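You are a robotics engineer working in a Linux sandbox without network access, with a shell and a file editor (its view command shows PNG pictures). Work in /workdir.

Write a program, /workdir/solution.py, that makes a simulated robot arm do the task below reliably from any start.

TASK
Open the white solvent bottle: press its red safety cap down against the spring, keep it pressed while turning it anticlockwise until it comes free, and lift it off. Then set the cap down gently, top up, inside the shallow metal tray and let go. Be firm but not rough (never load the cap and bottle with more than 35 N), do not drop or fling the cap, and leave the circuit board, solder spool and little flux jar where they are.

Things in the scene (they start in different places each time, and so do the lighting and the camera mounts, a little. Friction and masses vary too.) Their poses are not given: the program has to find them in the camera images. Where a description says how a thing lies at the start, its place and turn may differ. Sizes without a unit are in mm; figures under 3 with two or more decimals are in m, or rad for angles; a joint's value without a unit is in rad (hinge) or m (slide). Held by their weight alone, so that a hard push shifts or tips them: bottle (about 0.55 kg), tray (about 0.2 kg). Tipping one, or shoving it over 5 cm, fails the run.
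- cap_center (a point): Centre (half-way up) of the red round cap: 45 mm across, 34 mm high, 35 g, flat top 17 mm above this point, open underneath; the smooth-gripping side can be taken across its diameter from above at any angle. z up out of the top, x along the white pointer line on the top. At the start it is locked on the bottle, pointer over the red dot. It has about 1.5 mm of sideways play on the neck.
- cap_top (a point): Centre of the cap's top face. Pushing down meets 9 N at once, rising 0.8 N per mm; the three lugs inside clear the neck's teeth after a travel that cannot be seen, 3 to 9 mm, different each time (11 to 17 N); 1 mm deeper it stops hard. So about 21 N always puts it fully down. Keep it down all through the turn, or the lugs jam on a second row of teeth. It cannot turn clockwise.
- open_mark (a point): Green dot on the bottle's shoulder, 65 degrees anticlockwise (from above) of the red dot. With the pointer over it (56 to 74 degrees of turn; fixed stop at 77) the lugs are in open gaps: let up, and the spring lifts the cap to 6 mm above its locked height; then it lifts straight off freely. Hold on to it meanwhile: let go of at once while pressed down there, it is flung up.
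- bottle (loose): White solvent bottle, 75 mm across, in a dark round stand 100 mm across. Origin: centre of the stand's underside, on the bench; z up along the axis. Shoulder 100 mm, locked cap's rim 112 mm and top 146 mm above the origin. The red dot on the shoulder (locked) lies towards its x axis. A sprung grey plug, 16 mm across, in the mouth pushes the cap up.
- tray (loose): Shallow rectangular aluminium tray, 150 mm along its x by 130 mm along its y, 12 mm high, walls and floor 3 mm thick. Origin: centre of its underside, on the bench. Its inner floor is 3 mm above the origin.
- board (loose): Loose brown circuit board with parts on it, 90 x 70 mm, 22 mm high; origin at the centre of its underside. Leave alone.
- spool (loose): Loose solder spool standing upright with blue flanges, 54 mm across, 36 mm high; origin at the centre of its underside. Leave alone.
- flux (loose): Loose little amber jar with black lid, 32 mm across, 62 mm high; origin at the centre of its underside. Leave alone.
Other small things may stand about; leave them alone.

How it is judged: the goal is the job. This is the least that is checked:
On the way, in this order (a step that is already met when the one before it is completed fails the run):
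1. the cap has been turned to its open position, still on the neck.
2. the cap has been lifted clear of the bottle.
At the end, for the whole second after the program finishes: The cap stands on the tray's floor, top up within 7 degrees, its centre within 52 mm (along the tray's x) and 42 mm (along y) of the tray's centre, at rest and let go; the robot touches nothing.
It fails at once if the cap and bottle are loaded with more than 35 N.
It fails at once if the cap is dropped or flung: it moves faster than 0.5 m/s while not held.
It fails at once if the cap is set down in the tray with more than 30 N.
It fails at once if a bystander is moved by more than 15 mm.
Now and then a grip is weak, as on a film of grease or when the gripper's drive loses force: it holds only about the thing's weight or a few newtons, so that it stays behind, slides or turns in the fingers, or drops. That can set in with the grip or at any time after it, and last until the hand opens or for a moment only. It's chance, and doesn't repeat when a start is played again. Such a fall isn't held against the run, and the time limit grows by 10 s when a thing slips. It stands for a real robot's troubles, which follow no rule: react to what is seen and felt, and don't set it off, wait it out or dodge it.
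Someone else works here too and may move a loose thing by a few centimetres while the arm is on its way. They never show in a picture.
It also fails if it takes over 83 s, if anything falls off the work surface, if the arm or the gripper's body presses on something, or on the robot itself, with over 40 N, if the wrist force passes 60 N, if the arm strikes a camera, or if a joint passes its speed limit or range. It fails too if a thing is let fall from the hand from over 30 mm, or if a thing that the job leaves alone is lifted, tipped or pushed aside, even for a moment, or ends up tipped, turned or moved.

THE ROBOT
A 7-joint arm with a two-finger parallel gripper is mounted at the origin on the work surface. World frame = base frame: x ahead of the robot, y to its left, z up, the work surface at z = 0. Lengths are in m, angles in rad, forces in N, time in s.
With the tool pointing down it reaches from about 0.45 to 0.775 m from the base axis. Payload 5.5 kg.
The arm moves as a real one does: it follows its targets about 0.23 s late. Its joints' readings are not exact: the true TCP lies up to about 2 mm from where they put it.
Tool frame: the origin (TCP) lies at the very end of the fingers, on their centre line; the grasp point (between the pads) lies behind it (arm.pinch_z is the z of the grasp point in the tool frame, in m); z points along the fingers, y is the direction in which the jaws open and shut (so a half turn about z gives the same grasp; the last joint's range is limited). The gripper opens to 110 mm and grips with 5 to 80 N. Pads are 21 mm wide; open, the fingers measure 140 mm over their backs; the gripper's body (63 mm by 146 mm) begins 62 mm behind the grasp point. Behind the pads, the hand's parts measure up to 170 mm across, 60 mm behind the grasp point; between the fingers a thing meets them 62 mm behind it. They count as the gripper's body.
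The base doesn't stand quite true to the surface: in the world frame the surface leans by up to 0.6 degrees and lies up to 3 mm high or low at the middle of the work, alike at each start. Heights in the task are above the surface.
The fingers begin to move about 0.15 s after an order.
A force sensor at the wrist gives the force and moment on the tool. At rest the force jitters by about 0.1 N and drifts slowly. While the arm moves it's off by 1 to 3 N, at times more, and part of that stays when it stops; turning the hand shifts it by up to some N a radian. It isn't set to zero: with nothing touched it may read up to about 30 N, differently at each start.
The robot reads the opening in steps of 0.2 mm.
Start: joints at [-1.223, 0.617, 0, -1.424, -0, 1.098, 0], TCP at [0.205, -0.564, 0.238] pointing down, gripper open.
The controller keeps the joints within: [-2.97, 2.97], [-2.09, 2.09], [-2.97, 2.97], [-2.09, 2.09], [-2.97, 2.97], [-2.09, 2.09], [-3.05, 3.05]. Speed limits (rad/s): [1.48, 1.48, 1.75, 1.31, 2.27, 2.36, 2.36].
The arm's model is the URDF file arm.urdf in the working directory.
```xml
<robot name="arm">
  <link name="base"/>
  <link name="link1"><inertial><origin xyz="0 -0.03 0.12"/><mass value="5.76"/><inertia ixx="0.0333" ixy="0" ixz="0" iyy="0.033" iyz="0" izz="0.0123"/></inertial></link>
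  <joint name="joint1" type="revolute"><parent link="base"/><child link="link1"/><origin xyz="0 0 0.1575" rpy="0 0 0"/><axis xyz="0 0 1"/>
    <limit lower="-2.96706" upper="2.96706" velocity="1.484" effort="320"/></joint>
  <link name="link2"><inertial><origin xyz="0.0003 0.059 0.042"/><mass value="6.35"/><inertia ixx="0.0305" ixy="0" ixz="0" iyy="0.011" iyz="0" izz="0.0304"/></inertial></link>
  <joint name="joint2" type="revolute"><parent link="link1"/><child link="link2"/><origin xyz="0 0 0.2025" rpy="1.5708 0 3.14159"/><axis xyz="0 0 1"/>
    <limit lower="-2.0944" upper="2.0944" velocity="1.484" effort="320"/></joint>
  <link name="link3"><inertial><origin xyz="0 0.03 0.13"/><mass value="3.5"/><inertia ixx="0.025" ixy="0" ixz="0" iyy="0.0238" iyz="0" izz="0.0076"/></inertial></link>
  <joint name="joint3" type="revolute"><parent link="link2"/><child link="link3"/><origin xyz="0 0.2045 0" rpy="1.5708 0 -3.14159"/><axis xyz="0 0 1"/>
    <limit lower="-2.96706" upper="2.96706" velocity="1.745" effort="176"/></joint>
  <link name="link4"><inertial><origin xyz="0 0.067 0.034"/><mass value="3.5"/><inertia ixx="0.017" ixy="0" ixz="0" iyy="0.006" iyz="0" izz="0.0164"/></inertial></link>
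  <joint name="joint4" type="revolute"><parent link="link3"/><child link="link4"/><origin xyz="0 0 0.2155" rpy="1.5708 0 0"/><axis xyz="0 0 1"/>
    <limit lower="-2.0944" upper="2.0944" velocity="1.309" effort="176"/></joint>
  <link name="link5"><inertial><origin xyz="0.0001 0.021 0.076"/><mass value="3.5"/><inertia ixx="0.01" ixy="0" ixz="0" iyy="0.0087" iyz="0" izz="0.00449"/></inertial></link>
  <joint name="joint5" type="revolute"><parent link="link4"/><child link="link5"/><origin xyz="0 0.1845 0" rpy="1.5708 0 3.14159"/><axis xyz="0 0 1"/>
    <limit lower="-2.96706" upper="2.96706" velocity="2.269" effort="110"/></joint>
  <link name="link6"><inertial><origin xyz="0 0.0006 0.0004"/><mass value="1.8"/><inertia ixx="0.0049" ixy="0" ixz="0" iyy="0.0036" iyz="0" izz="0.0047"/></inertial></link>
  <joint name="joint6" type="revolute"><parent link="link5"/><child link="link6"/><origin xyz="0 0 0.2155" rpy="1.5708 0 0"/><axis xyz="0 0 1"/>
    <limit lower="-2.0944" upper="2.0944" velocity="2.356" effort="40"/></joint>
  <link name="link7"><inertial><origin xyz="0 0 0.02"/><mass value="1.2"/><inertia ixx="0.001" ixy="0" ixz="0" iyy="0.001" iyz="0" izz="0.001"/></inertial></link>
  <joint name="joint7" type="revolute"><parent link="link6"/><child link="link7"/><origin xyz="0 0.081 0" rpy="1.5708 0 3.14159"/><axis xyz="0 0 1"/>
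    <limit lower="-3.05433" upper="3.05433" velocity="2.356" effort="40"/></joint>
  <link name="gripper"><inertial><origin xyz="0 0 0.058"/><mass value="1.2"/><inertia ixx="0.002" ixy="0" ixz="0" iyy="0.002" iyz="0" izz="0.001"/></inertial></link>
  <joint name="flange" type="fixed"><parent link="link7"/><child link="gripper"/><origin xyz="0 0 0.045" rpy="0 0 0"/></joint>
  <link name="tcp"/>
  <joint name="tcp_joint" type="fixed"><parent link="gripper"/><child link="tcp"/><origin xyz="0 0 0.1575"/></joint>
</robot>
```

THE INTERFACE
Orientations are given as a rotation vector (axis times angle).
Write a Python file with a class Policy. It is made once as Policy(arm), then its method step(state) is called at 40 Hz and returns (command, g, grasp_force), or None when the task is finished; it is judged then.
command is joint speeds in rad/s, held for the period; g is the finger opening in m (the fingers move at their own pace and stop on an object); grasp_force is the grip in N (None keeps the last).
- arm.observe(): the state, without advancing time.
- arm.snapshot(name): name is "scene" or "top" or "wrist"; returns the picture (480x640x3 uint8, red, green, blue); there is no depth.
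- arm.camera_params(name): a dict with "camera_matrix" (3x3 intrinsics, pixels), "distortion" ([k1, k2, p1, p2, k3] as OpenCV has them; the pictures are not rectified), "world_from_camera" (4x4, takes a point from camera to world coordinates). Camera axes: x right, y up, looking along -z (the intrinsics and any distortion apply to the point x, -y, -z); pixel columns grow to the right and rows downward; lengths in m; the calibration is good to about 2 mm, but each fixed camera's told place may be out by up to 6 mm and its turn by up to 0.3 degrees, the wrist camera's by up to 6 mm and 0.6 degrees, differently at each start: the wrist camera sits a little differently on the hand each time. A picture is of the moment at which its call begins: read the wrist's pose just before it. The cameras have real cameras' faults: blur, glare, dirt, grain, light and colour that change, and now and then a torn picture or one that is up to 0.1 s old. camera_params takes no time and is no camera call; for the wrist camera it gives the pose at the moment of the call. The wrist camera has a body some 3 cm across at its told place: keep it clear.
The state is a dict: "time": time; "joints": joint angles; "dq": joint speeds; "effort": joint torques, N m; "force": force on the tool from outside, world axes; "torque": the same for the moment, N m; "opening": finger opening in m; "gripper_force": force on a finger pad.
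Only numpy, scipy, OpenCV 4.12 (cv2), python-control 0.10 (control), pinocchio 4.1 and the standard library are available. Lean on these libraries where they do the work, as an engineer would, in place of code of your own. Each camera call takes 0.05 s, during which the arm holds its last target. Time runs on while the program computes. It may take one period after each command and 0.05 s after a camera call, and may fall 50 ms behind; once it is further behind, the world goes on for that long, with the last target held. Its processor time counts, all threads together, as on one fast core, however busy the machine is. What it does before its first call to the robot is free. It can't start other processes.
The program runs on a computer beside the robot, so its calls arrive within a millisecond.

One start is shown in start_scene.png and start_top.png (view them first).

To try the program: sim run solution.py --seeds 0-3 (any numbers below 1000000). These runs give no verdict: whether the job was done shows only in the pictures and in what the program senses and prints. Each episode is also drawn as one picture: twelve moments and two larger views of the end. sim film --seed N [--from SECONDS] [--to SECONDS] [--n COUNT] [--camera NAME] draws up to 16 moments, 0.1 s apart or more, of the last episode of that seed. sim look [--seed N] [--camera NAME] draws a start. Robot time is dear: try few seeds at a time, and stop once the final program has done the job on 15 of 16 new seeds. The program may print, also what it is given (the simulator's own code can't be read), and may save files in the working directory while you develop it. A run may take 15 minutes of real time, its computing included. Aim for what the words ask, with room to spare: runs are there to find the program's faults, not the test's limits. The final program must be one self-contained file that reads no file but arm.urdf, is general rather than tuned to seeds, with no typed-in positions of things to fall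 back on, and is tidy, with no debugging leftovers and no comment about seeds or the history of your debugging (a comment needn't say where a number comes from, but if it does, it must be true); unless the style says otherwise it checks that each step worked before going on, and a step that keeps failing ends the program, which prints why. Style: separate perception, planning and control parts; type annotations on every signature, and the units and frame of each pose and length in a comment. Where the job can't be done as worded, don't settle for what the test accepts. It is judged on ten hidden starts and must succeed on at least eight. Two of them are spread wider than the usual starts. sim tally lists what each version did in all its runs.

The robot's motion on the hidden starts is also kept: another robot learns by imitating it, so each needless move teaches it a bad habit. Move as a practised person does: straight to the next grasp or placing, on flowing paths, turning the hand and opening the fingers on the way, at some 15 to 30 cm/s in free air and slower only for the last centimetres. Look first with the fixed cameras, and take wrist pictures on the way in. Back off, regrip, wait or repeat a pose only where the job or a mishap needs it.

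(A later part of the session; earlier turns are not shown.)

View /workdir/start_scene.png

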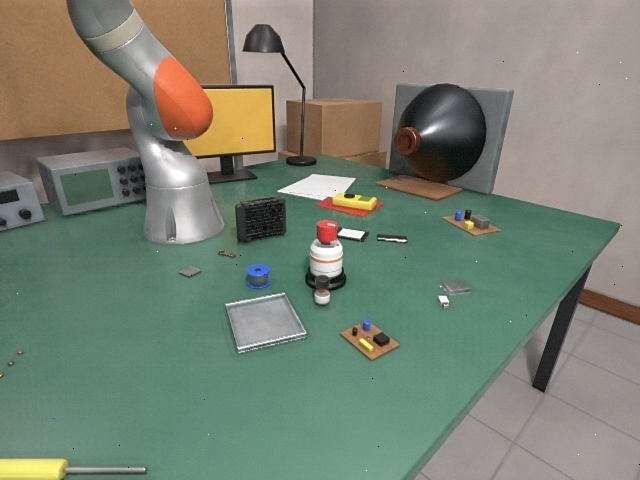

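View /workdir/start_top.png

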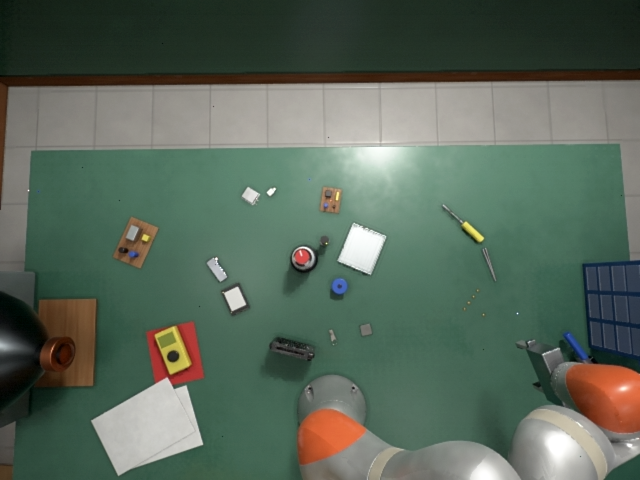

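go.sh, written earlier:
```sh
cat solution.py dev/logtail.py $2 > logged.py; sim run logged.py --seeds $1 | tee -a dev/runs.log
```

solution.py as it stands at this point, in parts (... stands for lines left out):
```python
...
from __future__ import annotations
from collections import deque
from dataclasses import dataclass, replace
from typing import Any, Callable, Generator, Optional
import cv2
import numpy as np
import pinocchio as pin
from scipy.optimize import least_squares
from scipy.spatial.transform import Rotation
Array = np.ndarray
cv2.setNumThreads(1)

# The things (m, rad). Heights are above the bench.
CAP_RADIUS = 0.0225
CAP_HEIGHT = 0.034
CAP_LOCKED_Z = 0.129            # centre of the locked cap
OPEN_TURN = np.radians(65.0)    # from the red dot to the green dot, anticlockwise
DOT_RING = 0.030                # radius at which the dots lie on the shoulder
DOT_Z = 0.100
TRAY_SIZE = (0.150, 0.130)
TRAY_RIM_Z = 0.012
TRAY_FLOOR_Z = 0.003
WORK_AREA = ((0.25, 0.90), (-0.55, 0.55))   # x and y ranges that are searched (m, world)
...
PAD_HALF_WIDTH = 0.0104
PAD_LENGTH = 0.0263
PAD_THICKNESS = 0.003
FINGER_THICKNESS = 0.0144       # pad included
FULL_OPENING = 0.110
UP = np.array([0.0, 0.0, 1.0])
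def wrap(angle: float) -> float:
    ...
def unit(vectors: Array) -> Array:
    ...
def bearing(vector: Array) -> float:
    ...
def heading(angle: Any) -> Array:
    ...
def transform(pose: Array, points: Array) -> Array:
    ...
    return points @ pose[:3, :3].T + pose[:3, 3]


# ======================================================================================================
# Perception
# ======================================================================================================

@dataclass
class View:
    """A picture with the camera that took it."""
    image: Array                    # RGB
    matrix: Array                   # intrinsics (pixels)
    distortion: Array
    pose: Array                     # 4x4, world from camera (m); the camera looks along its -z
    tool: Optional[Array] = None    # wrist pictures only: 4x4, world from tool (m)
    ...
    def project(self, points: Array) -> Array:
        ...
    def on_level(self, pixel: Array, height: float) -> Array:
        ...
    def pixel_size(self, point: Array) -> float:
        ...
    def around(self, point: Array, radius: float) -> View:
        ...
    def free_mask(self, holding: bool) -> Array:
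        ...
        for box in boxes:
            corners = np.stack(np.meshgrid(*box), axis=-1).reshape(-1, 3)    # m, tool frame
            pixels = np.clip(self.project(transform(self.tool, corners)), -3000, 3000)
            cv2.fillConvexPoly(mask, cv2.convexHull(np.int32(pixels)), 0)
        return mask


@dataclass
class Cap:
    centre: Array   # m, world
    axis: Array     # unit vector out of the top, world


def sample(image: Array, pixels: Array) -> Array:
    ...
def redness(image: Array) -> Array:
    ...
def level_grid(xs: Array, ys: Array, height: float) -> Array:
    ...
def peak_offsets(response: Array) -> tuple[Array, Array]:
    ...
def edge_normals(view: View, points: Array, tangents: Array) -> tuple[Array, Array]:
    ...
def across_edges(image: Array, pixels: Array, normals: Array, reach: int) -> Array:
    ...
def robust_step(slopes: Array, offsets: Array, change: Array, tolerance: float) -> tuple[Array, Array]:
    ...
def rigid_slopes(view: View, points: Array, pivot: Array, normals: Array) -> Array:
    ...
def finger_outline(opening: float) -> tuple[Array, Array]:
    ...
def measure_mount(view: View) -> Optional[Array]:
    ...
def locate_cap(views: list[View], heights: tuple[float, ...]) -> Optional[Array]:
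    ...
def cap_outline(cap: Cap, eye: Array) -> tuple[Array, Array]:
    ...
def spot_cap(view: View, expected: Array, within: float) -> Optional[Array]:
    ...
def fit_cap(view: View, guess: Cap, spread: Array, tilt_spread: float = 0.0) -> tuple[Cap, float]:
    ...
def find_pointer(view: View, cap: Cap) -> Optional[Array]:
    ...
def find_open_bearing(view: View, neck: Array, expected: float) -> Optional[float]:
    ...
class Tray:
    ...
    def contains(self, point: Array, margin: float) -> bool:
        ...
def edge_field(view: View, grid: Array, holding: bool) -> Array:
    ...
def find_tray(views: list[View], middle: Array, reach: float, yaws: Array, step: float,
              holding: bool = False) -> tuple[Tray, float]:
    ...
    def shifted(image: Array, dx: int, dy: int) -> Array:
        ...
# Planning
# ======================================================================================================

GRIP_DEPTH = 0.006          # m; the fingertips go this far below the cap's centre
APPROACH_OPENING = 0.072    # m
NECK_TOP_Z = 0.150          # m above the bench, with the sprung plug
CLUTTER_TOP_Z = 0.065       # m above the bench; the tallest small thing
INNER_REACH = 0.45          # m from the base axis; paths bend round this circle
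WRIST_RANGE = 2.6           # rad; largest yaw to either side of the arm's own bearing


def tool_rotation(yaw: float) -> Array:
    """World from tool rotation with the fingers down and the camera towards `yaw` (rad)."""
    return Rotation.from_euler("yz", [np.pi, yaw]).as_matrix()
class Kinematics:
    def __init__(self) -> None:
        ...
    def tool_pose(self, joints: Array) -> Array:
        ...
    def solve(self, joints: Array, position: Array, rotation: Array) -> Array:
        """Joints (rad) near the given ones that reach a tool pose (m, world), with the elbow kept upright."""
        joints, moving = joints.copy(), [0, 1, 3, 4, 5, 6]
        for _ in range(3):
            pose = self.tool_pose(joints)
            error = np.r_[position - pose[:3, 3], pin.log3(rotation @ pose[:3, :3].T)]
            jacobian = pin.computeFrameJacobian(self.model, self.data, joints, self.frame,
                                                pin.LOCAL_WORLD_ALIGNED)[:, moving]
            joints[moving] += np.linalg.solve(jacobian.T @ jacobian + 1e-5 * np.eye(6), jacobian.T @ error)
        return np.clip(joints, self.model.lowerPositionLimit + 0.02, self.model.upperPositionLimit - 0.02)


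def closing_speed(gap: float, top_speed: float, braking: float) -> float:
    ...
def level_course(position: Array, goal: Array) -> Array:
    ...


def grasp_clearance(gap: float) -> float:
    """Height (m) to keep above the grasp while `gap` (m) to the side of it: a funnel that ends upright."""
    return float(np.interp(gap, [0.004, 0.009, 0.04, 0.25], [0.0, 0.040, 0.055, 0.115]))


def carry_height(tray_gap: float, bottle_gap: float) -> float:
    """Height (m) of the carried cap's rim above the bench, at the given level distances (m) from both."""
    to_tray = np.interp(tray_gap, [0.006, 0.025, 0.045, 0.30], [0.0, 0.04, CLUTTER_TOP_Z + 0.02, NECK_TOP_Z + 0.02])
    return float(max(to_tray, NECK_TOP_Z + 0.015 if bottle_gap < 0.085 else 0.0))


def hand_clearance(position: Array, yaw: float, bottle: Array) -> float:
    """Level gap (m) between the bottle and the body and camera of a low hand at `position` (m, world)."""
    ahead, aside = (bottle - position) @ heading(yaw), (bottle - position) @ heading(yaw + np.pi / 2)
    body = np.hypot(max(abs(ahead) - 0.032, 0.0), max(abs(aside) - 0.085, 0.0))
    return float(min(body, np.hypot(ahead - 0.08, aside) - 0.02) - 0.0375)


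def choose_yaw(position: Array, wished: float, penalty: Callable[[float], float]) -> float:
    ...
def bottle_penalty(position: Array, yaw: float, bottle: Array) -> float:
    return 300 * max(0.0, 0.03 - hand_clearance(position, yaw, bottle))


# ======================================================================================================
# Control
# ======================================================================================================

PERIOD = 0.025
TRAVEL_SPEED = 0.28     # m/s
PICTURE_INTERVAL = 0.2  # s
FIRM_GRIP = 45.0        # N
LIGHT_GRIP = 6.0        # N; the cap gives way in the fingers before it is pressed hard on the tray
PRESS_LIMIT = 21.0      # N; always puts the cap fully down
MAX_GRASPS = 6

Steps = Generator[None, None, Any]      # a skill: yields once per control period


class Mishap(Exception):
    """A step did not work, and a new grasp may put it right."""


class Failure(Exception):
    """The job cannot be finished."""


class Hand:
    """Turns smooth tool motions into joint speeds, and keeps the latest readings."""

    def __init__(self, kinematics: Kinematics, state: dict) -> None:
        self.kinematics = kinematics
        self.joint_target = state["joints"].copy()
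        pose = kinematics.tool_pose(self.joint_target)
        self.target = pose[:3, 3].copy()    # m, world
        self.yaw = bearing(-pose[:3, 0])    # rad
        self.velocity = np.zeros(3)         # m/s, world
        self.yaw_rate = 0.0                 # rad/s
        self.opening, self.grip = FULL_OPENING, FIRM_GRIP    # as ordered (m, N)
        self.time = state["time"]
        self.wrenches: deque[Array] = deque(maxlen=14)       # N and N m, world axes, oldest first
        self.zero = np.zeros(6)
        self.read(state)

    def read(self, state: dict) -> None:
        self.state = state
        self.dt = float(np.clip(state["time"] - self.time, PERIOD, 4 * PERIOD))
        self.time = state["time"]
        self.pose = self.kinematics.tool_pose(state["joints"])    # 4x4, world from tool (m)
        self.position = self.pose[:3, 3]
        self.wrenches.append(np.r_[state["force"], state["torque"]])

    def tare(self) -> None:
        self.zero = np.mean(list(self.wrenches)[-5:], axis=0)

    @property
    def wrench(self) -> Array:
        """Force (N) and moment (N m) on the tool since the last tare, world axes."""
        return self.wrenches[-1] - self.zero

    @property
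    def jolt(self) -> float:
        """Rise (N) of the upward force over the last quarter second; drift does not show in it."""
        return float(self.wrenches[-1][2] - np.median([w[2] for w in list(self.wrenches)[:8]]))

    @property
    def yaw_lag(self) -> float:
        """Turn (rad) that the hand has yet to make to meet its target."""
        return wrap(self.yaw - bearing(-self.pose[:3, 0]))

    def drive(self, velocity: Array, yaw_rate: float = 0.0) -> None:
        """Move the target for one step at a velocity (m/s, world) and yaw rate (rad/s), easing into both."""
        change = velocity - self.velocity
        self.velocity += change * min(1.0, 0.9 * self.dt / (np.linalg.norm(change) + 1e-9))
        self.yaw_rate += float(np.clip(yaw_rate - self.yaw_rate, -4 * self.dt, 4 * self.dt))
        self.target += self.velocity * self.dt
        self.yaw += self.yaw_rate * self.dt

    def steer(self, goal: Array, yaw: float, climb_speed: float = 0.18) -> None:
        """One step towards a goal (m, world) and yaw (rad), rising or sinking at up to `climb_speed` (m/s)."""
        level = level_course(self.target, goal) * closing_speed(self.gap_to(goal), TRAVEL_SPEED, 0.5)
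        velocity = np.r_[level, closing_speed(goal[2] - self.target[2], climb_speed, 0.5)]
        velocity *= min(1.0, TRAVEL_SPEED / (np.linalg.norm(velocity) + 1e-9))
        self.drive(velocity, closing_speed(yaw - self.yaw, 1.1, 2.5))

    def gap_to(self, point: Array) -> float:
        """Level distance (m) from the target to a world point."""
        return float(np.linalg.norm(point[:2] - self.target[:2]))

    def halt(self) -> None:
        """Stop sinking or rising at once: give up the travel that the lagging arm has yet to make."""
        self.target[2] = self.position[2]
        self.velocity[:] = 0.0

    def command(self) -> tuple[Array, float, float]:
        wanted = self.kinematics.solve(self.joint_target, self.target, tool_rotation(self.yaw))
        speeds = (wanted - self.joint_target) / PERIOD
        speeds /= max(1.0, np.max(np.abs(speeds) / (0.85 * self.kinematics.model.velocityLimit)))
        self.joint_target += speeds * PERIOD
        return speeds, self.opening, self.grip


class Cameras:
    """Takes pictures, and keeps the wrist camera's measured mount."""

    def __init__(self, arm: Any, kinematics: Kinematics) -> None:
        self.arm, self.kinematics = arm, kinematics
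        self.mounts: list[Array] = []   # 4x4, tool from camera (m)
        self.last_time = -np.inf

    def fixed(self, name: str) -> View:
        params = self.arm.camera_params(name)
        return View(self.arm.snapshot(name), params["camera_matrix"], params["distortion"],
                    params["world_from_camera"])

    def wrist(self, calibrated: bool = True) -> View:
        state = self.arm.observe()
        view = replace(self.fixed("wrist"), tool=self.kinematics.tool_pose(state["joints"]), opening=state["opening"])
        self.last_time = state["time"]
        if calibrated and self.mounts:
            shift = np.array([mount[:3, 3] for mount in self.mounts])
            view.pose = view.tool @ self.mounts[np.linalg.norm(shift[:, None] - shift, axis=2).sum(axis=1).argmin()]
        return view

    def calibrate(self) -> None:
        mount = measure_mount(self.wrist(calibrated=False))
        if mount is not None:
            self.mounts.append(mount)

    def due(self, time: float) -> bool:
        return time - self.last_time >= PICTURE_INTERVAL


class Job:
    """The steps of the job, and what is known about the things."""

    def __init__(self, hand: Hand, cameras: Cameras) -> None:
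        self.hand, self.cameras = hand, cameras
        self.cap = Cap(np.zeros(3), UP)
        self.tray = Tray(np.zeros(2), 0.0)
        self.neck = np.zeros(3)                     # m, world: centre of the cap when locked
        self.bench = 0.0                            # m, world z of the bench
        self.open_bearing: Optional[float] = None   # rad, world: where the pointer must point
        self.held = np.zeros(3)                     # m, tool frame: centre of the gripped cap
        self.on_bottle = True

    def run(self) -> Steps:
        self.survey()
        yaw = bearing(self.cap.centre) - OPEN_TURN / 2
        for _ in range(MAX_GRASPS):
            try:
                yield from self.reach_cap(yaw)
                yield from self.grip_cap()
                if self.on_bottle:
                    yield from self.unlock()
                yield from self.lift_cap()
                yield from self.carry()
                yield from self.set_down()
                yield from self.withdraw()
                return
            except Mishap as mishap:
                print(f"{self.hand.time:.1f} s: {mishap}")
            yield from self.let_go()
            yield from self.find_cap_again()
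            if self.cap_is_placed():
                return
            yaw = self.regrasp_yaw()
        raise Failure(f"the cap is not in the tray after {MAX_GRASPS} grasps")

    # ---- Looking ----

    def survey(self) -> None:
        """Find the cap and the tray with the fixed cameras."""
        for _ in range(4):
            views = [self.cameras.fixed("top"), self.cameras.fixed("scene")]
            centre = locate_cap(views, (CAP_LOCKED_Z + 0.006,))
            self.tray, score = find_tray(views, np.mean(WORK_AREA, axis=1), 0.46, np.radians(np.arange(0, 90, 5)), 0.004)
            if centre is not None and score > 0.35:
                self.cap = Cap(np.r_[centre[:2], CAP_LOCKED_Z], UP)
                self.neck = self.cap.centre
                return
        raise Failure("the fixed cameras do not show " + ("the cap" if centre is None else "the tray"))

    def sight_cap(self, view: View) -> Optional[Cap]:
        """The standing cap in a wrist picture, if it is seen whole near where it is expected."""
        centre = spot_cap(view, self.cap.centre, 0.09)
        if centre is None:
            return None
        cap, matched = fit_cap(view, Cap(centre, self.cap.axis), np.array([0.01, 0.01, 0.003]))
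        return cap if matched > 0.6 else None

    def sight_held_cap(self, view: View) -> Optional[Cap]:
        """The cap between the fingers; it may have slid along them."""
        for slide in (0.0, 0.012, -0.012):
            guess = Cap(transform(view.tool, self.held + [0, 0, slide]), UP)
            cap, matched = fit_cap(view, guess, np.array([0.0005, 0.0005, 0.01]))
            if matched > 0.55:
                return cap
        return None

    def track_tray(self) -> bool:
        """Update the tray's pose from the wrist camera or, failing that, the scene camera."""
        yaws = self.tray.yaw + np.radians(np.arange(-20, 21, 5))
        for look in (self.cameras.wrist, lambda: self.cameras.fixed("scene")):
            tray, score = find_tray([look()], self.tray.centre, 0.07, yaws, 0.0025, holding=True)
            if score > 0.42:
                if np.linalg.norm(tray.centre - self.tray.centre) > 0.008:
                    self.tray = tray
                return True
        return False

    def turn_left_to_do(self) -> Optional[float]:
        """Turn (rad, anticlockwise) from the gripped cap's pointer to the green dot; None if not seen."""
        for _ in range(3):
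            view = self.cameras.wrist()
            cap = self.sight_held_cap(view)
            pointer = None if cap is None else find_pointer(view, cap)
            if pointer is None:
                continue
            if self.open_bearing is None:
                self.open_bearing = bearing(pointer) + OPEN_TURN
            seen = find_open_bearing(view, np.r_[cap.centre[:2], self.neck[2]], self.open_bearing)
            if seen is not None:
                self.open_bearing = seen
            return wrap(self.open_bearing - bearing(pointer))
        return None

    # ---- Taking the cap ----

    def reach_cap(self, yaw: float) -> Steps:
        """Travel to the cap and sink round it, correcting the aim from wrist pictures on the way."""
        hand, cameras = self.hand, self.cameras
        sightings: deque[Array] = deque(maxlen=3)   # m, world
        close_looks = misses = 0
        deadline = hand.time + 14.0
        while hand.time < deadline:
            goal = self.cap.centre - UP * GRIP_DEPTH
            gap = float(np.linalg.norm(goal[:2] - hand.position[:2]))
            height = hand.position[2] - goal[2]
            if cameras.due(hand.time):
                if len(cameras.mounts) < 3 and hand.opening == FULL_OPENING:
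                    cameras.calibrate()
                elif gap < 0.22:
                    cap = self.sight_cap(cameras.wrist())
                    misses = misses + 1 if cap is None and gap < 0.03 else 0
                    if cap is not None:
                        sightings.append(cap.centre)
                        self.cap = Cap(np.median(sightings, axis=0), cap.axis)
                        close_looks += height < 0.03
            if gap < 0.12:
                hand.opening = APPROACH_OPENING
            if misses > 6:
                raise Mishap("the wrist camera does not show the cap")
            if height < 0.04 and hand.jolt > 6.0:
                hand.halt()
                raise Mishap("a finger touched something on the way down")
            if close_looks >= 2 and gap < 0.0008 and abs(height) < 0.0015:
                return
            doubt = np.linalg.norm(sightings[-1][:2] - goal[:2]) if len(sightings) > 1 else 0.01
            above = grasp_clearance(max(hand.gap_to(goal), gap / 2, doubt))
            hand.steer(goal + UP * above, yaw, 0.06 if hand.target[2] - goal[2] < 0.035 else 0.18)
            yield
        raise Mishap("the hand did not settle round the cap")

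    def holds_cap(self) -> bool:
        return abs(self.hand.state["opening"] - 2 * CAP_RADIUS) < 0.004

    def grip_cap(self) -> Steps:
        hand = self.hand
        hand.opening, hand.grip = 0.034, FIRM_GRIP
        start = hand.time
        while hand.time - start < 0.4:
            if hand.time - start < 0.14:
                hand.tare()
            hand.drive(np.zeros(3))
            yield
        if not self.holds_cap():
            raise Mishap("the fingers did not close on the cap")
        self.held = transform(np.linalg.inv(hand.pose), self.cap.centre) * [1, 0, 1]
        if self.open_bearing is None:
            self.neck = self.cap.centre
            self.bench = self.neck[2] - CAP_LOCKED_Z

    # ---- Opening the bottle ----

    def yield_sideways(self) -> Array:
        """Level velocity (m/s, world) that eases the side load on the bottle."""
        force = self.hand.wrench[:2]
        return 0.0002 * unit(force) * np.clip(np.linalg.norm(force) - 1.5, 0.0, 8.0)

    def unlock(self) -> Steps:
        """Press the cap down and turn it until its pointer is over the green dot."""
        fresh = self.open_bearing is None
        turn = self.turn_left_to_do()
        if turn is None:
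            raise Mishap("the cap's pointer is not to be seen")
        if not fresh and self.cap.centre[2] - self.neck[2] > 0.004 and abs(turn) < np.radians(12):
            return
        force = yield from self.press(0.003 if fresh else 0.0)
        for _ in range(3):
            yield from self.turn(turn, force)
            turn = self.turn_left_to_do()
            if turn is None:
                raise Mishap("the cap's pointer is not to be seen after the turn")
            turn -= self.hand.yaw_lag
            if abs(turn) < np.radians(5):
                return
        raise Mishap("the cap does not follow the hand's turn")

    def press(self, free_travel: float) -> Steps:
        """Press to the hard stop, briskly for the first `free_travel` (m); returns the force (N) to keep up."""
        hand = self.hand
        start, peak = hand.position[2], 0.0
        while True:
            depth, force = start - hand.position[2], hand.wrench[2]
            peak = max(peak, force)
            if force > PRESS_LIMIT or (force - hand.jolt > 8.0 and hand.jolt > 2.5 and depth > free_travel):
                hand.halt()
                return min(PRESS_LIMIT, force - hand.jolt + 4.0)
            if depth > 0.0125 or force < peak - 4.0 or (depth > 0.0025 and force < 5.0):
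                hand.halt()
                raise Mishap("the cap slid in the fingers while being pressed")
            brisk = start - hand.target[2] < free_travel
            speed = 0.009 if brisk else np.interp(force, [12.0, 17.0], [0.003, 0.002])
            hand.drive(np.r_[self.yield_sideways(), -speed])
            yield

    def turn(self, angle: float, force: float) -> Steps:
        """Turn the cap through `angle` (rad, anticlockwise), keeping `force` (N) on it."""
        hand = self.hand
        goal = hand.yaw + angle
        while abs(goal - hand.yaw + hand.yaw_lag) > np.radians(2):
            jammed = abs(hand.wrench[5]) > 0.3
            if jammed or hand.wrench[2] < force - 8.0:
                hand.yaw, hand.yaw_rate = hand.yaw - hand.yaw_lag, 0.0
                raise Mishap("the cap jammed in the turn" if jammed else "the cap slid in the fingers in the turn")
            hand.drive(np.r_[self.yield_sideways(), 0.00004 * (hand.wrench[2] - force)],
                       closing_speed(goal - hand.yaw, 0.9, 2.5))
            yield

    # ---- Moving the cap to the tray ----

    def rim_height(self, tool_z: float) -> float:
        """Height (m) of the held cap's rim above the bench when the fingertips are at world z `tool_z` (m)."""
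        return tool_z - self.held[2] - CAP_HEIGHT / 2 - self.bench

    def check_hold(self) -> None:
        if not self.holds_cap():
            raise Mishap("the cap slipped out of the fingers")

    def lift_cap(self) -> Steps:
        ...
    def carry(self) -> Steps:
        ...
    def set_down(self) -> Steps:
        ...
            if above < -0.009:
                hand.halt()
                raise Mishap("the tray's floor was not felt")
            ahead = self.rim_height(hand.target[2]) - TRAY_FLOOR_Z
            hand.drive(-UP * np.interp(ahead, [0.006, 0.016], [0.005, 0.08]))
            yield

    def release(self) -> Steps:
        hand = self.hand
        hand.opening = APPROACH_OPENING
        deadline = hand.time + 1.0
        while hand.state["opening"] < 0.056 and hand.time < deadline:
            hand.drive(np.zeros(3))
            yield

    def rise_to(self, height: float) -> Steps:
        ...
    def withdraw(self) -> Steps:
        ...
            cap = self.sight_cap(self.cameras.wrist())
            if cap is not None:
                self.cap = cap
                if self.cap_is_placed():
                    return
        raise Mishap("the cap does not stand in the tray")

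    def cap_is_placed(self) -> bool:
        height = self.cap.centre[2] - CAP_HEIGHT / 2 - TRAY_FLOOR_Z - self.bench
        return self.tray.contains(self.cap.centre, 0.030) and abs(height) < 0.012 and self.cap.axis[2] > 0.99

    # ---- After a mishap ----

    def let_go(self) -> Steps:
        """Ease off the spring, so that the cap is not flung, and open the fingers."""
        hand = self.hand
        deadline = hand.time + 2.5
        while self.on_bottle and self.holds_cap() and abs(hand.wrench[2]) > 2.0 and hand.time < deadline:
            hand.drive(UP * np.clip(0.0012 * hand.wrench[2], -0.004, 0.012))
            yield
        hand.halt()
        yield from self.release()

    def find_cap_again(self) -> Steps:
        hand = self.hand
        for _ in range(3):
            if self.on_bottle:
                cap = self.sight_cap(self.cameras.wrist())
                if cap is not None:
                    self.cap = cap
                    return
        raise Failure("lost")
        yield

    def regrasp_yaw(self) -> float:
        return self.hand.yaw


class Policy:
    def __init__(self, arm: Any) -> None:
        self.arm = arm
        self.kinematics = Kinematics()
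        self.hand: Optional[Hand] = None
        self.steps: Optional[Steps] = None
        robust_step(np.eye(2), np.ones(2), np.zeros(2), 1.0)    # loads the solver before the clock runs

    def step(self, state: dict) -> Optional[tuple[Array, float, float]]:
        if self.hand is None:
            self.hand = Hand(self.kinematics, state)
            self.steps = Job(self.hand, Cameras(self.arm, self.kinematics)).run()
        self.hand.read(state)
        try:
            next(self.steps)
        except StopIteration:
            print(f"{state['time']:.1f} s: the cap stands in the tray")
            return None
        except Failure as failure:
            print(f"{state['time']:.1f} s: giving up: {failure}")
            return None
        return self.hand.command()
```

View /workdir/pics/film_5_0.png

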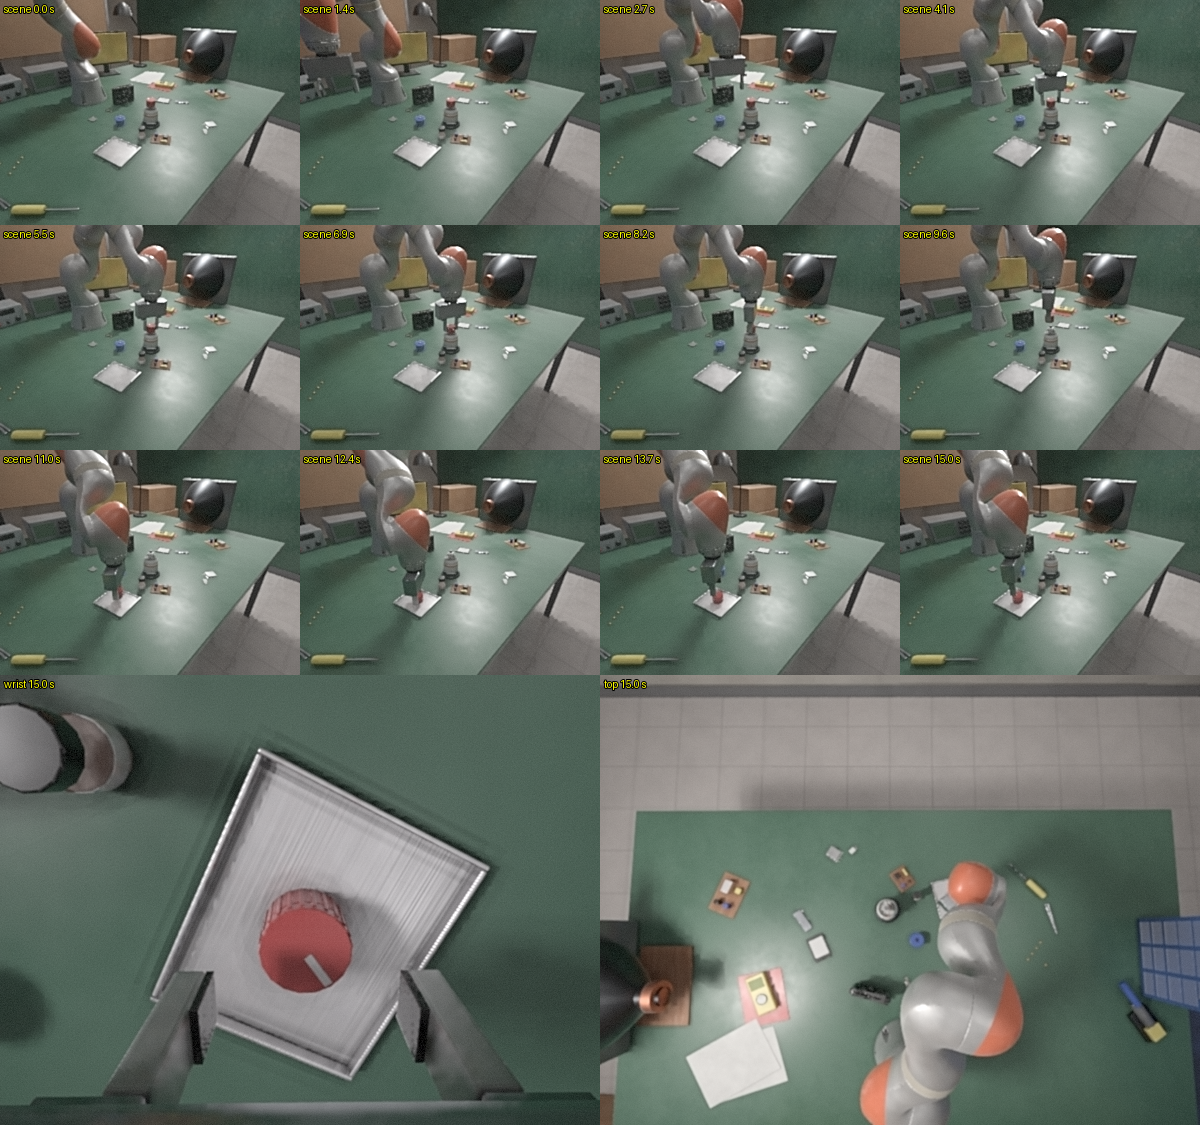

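```bash
cd /workdir; python3 - <<'E'
s=open('solution.py').read()
def rep(a,b,n=1):
    global s
    assert s.count(a)>=1,a
    s=s.replace(a,b)
def between(a,b,new):
    global s
    i=s.index(a);j=s.index(b,i);s=s[:i]+new+s[j:]
rep('OPEN_TURN = np','CAP_OPEN_RISE = 0.006           # the unlocked cap rests this much higher\nOPEN_TURN = np')
rep('PERIOD = 0.025\n','PERIOD = 0.025          # s\nARM_LAG = 0.23          # s\n')
between('    @property\n    def jolt','    @property\n    def yaw_lag','''    @property
    def jolt(self) -> Array:
        """Change of the wrench over the last quarter second; the sensor's drift hardly shows in it."""
        return self.wrenches[-1] - np.median(list(self.wrenches)[:8], axis=0)

''')
rep('hand.jolt >','hand.jolt[2] >')
between('    def halt(','    def command','''    def halt(self) -> None:
        """Stop sinking, rising or turning at once: give up the motion that the lagging arm has yet to make."""
        self.target[2] = self.position[2]
        self.yaw -= self.yaw_lag
        self.velocity[2] = self.yaw_rate = 0.0

''')
rep('''class Failure(''','''class Stuck(Mishap):
    """The cap caught on the neck, and may have turned the bottle."""


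class Failure(''')
between('    def run(self)','    # ---- Looking','''    def run(self) -> Steps:
        self.survey()
        yaw = bearing(self.cap.centre) - OPEN_TURN / 2
        for _ in range(MAX_GRASPS):
            try:
                yield from self.reach_cap(yaw)
                yield from self.grip_cap()
                if self.on_bottle:
                    yield from self.unlock()
                yield from self.lift_cap()
                yield from self.carry()
                yield from self.set_down()
                yield from self.withdraw()
                return
            except Mishap as mishap:
                print(f"{self.hand.time:.1f} s: {mishap}")
                stuck = isinstance(mishap, Stuck)
            yield from self.let_go()
            yield from self.find_cap_again()
            if not self.on_bottle and self.track_tray(holding=False) and self.cap_is_placed():
                return
            yaw = self.regrasp_yaw(stuck)
        raise Failure(f"the cap is not in the tray after {MAX_GRASPS} grasps")

''')
between('    def sight_cap(','    def turn_left','''    def sight_cap(self, view: View) -> Optional[Cap]:
        """The cap in a wrist picture, if it is seen whole near where it is expected."""
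        centre = spot_cap(view, self.cap.centre, 0.09)
        if centre is None:
            return None
        cap, matched = fit_cap(view, Cap(centre, self.cap.axis), np.array([0.01, 0.01, 0.003]))
        return cap if matched > 0.6 else None

    def sight_held_cap(self, view: View) -> Optional[Cap]:
        """The cap between the fingers; it may have slid along them."""
        best, best_match = None, 0.55
        for slide in (0.0, 0.012, -0.012, -0.024):
            guess = Cap(transform(view.tool, self.held + [0, 0, slide]), UP)
            cap, matched = fit_cap(view, guess, np.array([0.0005, 0.0005, 0.01]))
            if matched > best_match:
                best, best_match = cap, matched
            if matched > 0.75:
                break
        return best

    def watch_for_slide(self, view: View) -> Optional[Cap]:
        """If the held cap has slid in the fingers: note where it now is, grip harder and return it."""
        cap = self.sight_held_cap(view)
        if cap is None:
            return None
        along = transform(np.linalg.inv(view.tool), cap.centre)[2]
        if abs(along - self.held[2]) < 0.004:
            return None
        self.held[2], self.hand.grip = along, HARD_GRIP
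        return cap

    def track_tray(self, holding: bool, wrist: Optional[View] = None) -> bool:
        """Update the tray's pose from a wrist picture or, failing that, from the scene camera."""
        yaws = self.tray.yaw + np.radians(np.arange(-20, 21, 5))
        for look in (lambda: wrist or self.cameras.wrist(), lambda: self.cameras.fixed("scene")):
            tray, score = find_tray([look()], self.tray.centre, 0.07, yaws, 0.0025, holding)
            if score > 0.42:
                if np.linalg.norm(tray.centre - self.tray.centre) > 0.008:
                    self.tray = tray
                return True
        return False

''')
rep('LIGHT_GRIP = 6.0','HARD_GRIP = 75.0        # N\nLIGHT_GRIP = 6.0')
rep('''            above = grasp_clearance(max(hand.gap_to(goal), gap / 2, doubt))
            hand.steer(goal + UP * above, yaw, 0.06 if hand.target[2] - goal[2] < 0.035 else 0.18)
''','''            aside = max(hand.gap_to(goal), gap / 2, doubt)
            floor = goal[2] + grasp_clearance(aside)
            if not self.on_bottle and (aside > 0.012 or abs(yaw - hand.yaw) > 0.1):
                floor = max(floor, self.bench + passing_height(hand.target, goal, self.neck))
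            course = goal if hand.target[2] > floor - 0.02 or aside < 0.012 else hand.target
            hand.steer(np.r_[course[:2], floor], yaw, 0.06 if hand.target[2] - goal[2] < 0.035 else 0.18)
''')
rep('''def hand_clearance(''','''def passing_height(position: Array, goal: Array, bottle: Array) -> float:
    """Height (m above the bench) at which the fingertips clear all things from `position` to `goal` (m, world)."""
    nearest = np.linalg.norm(np.linspace(position, goal, 12)[:, :2] - bottle[:2], axis=1).min()
    return (NECK_TOP_Z if nearest < 0.14 else CLUTTER_TOP_Z) + 0.02


def hand_clearance(''')
rep('if not fresh and self.cap.centre[2] - self.neck[2] > 0.004 and abs(turn) < np.radians(12):','if self.cap.centre[2] - self.neck[2] > CAP_OPEN_RISE / 2 and abs(turn) < np.radians(12):')
between('    def press(','    # ---- Moving','''    def press(self, free_travel: float) -> Steps:
        """Press to the hard stop, briskly for the first `free_travel` (m); returns the force (N) to keep up."""
        hand = self.hand
        start, peak = hand.position[2], 0.0
        while True:
            depth, force, rise = start - hand.position[2], hand.wrench[2], hand.jolt[2]
            peak = max(peak, force)
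            if force > PRESS_LIMIT or (force - rise > 8.0 and rise > 2.5 and depth > free_travel):
                break
            if depth > 0.0125 or force < peak - 4.0 or (depth > 0.0025 and force < 5.0):
                raise Mishap("the cap slid in the fingers while being pressed")
            brisk = start - hand.target[2] < free_travel
            speed = 0.009 if brisk else np.interp(force, [12.0, 17.0], [0.0032, 0.0022])
            hand.drive(np.r_[self.yield_sideways(), -speed])
            yield
        # The stop is stiff: brake with a raised target, then return to the one that holds the cap on the stop.
        on_stop = hand.target[2] - hand.velocity[2] * ARM_LAG
        hand.halt()
        yield
        yield
        hand.target[2] = on_stop
        return min(PRESS_LIMIT, max(force - rise, 11.0) + 4.0)

    def turn(self, angle: float, force: float) -> Steps:
        """Turn the cap through `angle` (rad, anticlockwise), keeping `force` (N) on it."""
        hand = self.hand
        goal = hand.yaw + angle
        while abs(goal - hand.yaw + hand.yaw_lag) > np.radians(2):
            if abs(hand.jolt[5]) > 0.18:
                raise Stuck("the cap jammed in the turn")
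            if hand.wrench[2] < force - 9.0:
                raise Mishap("the cap slid in the fingers in the turn")
            hand.drive(np.r_[self.yield_sideways(), 0.00003 * (hand.wrench[2] - force)],
                       closing_speed(goal - hand.yaw, 0.9, 2.5))
            yield

''')
between('    def rim_height','    def release','''    def lowest_point(self, tool_z: float) -> float:
        """Height (m above the bench) of the held cap's rim, or the fingertips if lower, at world z `tool_z` (m)."""
        return tool_z - max(self.held[2] + CAP_HEIGHT / 2, 0.0) - self.bench

    def check_hold(self) -> None:
        if not self.holds_cap():
            raise Mishap("the cap slipped out of the fingers")

    def lift_cap(self) -> Steps:
        """Let the spring up and lift the cap straight clear, stopping if it stays behind or the bottle comes too."""
        hand = self.hand
        clear = NECK_TOP_Z + 0.008 if self.on_bottle else passing_height(hand.target, hand.target, self.neck) - 0.015
        resting = self.neck[2] + CAP_OPEN_RISE if self.on_bottle else self.cap.centre[2]
        while self.lowest_point(hand.target[2]) < clear:
            self.check_hold()
            rise = hand.position[2] - self.held[2] - resting
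            engaged = self.on_bottle and rise < -0.002
            if engaged and hand.wrench[2] < -3.5:
                raise Stuck("the cap is not free of the neck")
            if self.cameras.due(hand.time):
                slid = self.watch_for_slide(self.cameras.wrist())
                if slid is not None and slid.centre[2] < resting + 0.005:
                    raise Mishap("the cap slid in the fingers while being lifted")
            hand.drive(np.r_[self.yield_sideways() * engaged, 0.025 if engaged else 0.12])
            yield

    def carry(self) -> Steps:
        """Carry the cap to just above the tray's floor, following the tray if it is moved."""
        hand = self.hand
        yaw, tray_seen, deadline = hand.yaw, False, hand.time + 10.0
        while hand.time < deadline:
            self.check_hold()
            goal = np.r_[self.tray.centre, 0.0]
            gap = hand.gap_to(goal)
            if self.cameras.due(hand.time):
                view = self.cameras.wrist()
                self.watch_for_slide(view)
                if gap < 0.15:
                    tray_seen |= self.track_tray(True, view)
            yaw = choose_yaw(goal, yaw, lambda trial: bottle_penalty(goal, trial, self.neck))
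            aside = max(gap + 0.05 * abs(yaw - hand.yaw), 0.0 if tray_seen else 0.04)
            if aside < 0.003 and self.lowest_point(hand.target[2]) < HOVER_Z + 0.003:
                return
            passing = passing_height(hand.target, goal, self.neck, 0.085) - 0.005
            goal[2] = carry_height(aside, passing) - self.lowest_point(0.0)
            hand.steer(goal, yaw)
            yield
        raise Failure("the tray cannot be reached" if tray_seen else "the tray is not where it was")

    def set_down(self) -> Steps:
        """Lower the cap, lightly held, until the tray's floor is felt."""
        hand = self.hand
        hand.grip = LIGHT_GRIP
        while True:
            self.check_hold()
            above = self.lowest_point(hand.position[2]) - TRAY_FLOOR_Z
            if above < 0.012 and hand.jolt[2] > 2.5:
                hand.halt()
                return
            if above < -0.008:
                raise Mishap("the tray's floor was not felt")
            hand.drive(-UP * 0.007)
            yield

''')
between('def carry_height','def passing_height','''def carry_height(gap: float, passing: float) -> float:
    """Height (m above the bench) for the cap's rim at `gap` (m) from the tray's centre; `passing` clears things."""
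    return float(np.interp(gap, [0.006, 0.025, 0.045, 0.30], [HOVER_Z, 0.04, passing, NECK_TOP_Z + 0.015]))


''')
between('def passing_height','def hand_clearance','''def passing_height(position: Array, goal: Array, bottle: Array, berth: float = 0.14) -> float:
    """Height (m above the bench) that clears all things on the way from `position` to `goal` (m, world).

    The bottle counts if the way leads within `berth` (m) of its axis.
    """
    nearest = np.linalg.norm(np.linspace(position, goal, 20)[:, :2] - bottle[:2], axis=1).min()
    return (NECK_TOP_Z if nearest < berth else CLUTTER_TOP_Z) + 0.02


''')
rep('INNER_REACH = ','HOVER_Z = 0.009             # m above the bench; from here the cap is lowered by feel\nINNER_REACH = ')
between('        for _ in range(3):\n            cap = self.sight_cap(self.cameras.wrist())\n            if cap is not None:\n                self.cap = cap\n                if','    def cap_is_placed','''        if not (self.inspect_cap() and self.cap_is_placed()):
            raise Mishap("the cap does not stand in the tray")

''')
rep('and self.cap.axis[2] > 0.99','and self.cap.axis[2] > 0.97')
rep('''    def sight_held_cap(''','''    def inspect_cap(self) -> bool:
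        """With the hand at rest: measure the cap's pose, lean included, if it shows its top near its last place."""
        for _ in range(3):
            view = self.cameras.wrist()
            centre = spot_cap(view, self.cap.centre, 0.05)
            if centre is None:
                continue
            cap, matched = fit_cap(view, Cap(centre, UP), np.full(3, 0.01))
            if matched < 0.85:
                cap, matched = max((cap, matched), fit_cap(view, cap, np.full(3, 0.01), 0.3), key=lambda fit: fit[1])
            if matched > 0.6 and cap.axis[2] > 0.85 and find_pointer(view, cap) is not None:
                self.cap = cap
                return True
        return False

    def sight_held_cap(''')
between('    def let_go','class Policy','''    def let_go(self) -> Steps:
        """Stop, ease off the spring so that the cap is not flung, and open the fingers."""
        hand = self.hand
        hand.halt()
        deadline = hand.time + 4.0
        while self.on_bottle and self.holds_cap() and abs(hand.wrench[2]) > 2.5 and hand.time < deadline:
            hand.drive(UP * np.clip(0.001 * hand.wrench[2], -0.004, 0.006))
            yield
        hand.halt()
        yield from self.release()

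    def go_above(self, point: Array) -> Steps:
        """Bring the hand to rest over a world point (m), high enough to clear all things and to see round it."""
        hand = self.hand
        goal = np.r_[point[:2], self.bench + max(0.11, passing_height(hand.target, point, self.neck))]
        yaw = choose_yaw(goal, hand.yaw, lambda _: 0.0)
        deadline = hand.time + 6.0
        while np.linalg.norm(goal - hand.position) > 0.004:
            if hand.time > deadline:
                raise Failure("the cap lies out of reach")
            hand.steer(goal if hand.target[2] > goal[2] - 0.02 else np.r_[hand.target[:2], goal[2]], yaw)
            yield

    def find_cap_again(self) -> Steps:
        """Look for the cap on the neck, then on the bench below the hand, then with the fixed cameras."""
        hand = self.hand
        if self.on_bottle:
            self.cap = Cap(self.neck + UP * CAP_OPEN_RISE / 2, UP)
            if hand.gap_to(self.neck) < 0.1 and self.inspect_cap() and self.cap.centre[2] > self.bench + DOT_Z:
                return
        if self.open_bearing is None:
            yield from self.rise_to(NECK_TOP_Z + 0.08)
            self.relocate_bottle()
            return
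        self.on_bottle = False
        lying = self.bench + CAP_HEIGHT / 2
        for names in ((), ("top", "scene"), ("scene",), ("top",), ()):
            if names:
                centre = locate_cap([self.cameras.fixed(name) for name in names], (lying,))
            else:
                yield from self.go_above(hand.target)
                centre = spot_cap(self.cameras.wrist(), np.r_[hand.target[:2], lying], 0.3)
            if centre is not None:
                yield from self.go_above(centre)
                self.cap = Cap(centre, UP)
                if self.inspect_cap():
                    self.on_bottle = self.cap.centre[2] > self.bench + DOT_Z
                    return
                if spot_cap(self.cameras.wrist(), centre, 0.02) is not None:
                    raise Failure("the cap has fallen over, and does not lie top up")
        raise Failure("the cap is nowhere to be seen")

    def relocate_bottle(self) -> None:
        """Find the unopened bottle again; the arm hides it from the top camera."""
        centre = spot_cap(self.cameras.wrist(), self.neck, 0.2)
        if centre is None:
            centre = locate_cap([self.cameras.fixed("scene")], (CAP_LOCKED_Z,))
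        if centre is None:
            raise Failure("the cap is nowhere to be seen")
        self.cap, self.neck = Cap(centre, UP), centre

    def regrasp_yaw(self, stuck: bool) -> float:
        """On the bottle: a yaw that leaves room to turn and, if stuck, shows the dots. Off it: one with free fingers."""
        centre = self.cap.centre
        if self.on_bottle:
            dots = self.open_bearing - OPEN_TURN / 2 if stuck else None
            return choose_yaw(centre, self.hand.yaw, lambda yaw: turning_penalty(centre, yaw, dots))
        view = self.cameras.wrist()
        return choose_yaw(centre, self.hand.yaw,
                          lambda yaw: bottle_penalty(centre, yaw, self.neck) + 10 * clutter_at_fingers(view, centre, yaw))


''')
rep('''    return 300 * max(0.0, 0.03 - hand_clearance(position, yaw, bottle))
''','''    return 300 * max(0.0, 0.03 - hand_clearance(position, yaw, bottle))


def turning_penalty(position: Array, yaw: float, dots: Optional[float]) -> float:
    """Cost of a yaw (rad) that leaves the wrist no room for the turn, or faces away from the bearing `dots`."""
    cramped = yaw + OPEN_TURN - bearing(position) > WRIST_RANGE
    return 20.0 * cramped + (0.0 if dots is None else 5 * max(0.0, abs(wrap(yaw - dots)) - 1.0))
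''')
rep('''@dataclass
class Tray:''','''def clutter_at_fingers(view: View, centre: Array, yaw: float) -> float:
    """How unlike the bare bench (0 to 1) the places look where the fingers would come down beside `centre` (m)."""
    ahead, aside = np.meshgrid(np.linspace(-0.014, 0.014, 7), np.outer([1, -1], np.linspace(0.032, 0.056, 7)))
    places = centre + ahead[..., None] * heading(yaw) + aside[..., None] * heading(yaw + np.pi / 2)
    colours = np.float32(sample(view.image, view.project(places))).reshape(-1, 3) + 5
    bench = np.median(view.image[::8, ::8].reshape(-1, 3), axis=0) + 5
    return float(np.mean(np.linalg.norm(unit(colours) - unit(bench), axis=1) > 0.1))


@dataclass
class Tray:''')
rep('''                hand.halt()
                raise Mishap("a finger''','''                raise Mishap("a finger''')
open('solution.py','w').write(s)
E
bash dev/go.sh 2-7
```

```text
seed 2: ran (17.57 s, 0.05 s of it while the program computed)
  peaks (forces smoothed over 0.04 s; joint_speed as a share of its limit): {'wrist_N': 20.56, 'joint_speed': 0.41}; upsets: ['tray was moved 19 mm at 12.6 s']
  printed:
    dev/r781065.pkl
    16.2 s: the cap stands in the tray
seed 3: ran (14.74 s, 0.07 s of it while the program computed)
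  peaks (forces smoothed over 0.04 s; joint_speed as a share of its limit): {'wrist_N': 25.41, 'joint_speed': 0.44}; upsets: ['tray was moved 25 mm at 9.4 s']
  printed:
    dev/r203262.pkl
    13.4 s: the cap stands in the tray
seed 4: ran (16.37 s)
  peaks (forces smoothed over 0.04 s; joint_speed as a share of its limit): {'wrist_N': 18.11, 'joint_speed': 0.51}
  printed:
    dev/r232754.pkl
    15.0 s: the cap stands in the tray
seed 5: ran (15.87 s)
  peaks (forces smoothed over 0.04 s; joint_speed as a share of its limit): {'wrist_N': 20.19, 'joint_speed': 0.38}
  printed:
    dev/r27616.pkl
    14.5 s: the cap stands in the tray
seed 6: ran (20.05 s, 0.05 s of it while the program computed)
  peaks (forces smoothed over 0.04 s; joint_speed as a share of its limit): {'wrist_N': 21.79, 'joint_speed': 0.45}
  printed:
    dev/r250207.pkl
    14.4 s: the cap does not stand in the tray
    17.4 s: the wrist camera does not show the cap
    18.6 s: the cap stands in the tray
seed 7: ran (14.9 s)
  peaks (forces smoothed over 0.04 s; joint_speed as a share of its limit): {'wrist_N': 20.33, 'joint_speed': 0.39}
  printed:
    dev/r656668.pkl
    13.6 s: the cap stands in the tray
seed 2 drawn, picture: /workdir/pics/film_11_2.png
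seed 3 drawn, picture: /workdir/pics/film_11_3.png
seed 4 drawn, picture: /workdir/pics/film_11_4.png
seed 5 drawn, picture: /workdir/pics/film_11_5.png
seed 6 drawn, picture: /workdir/pics/film_11_6.png
seed 7 drawn, picture: /workdir/pics/film_11_7.png
6 run
```

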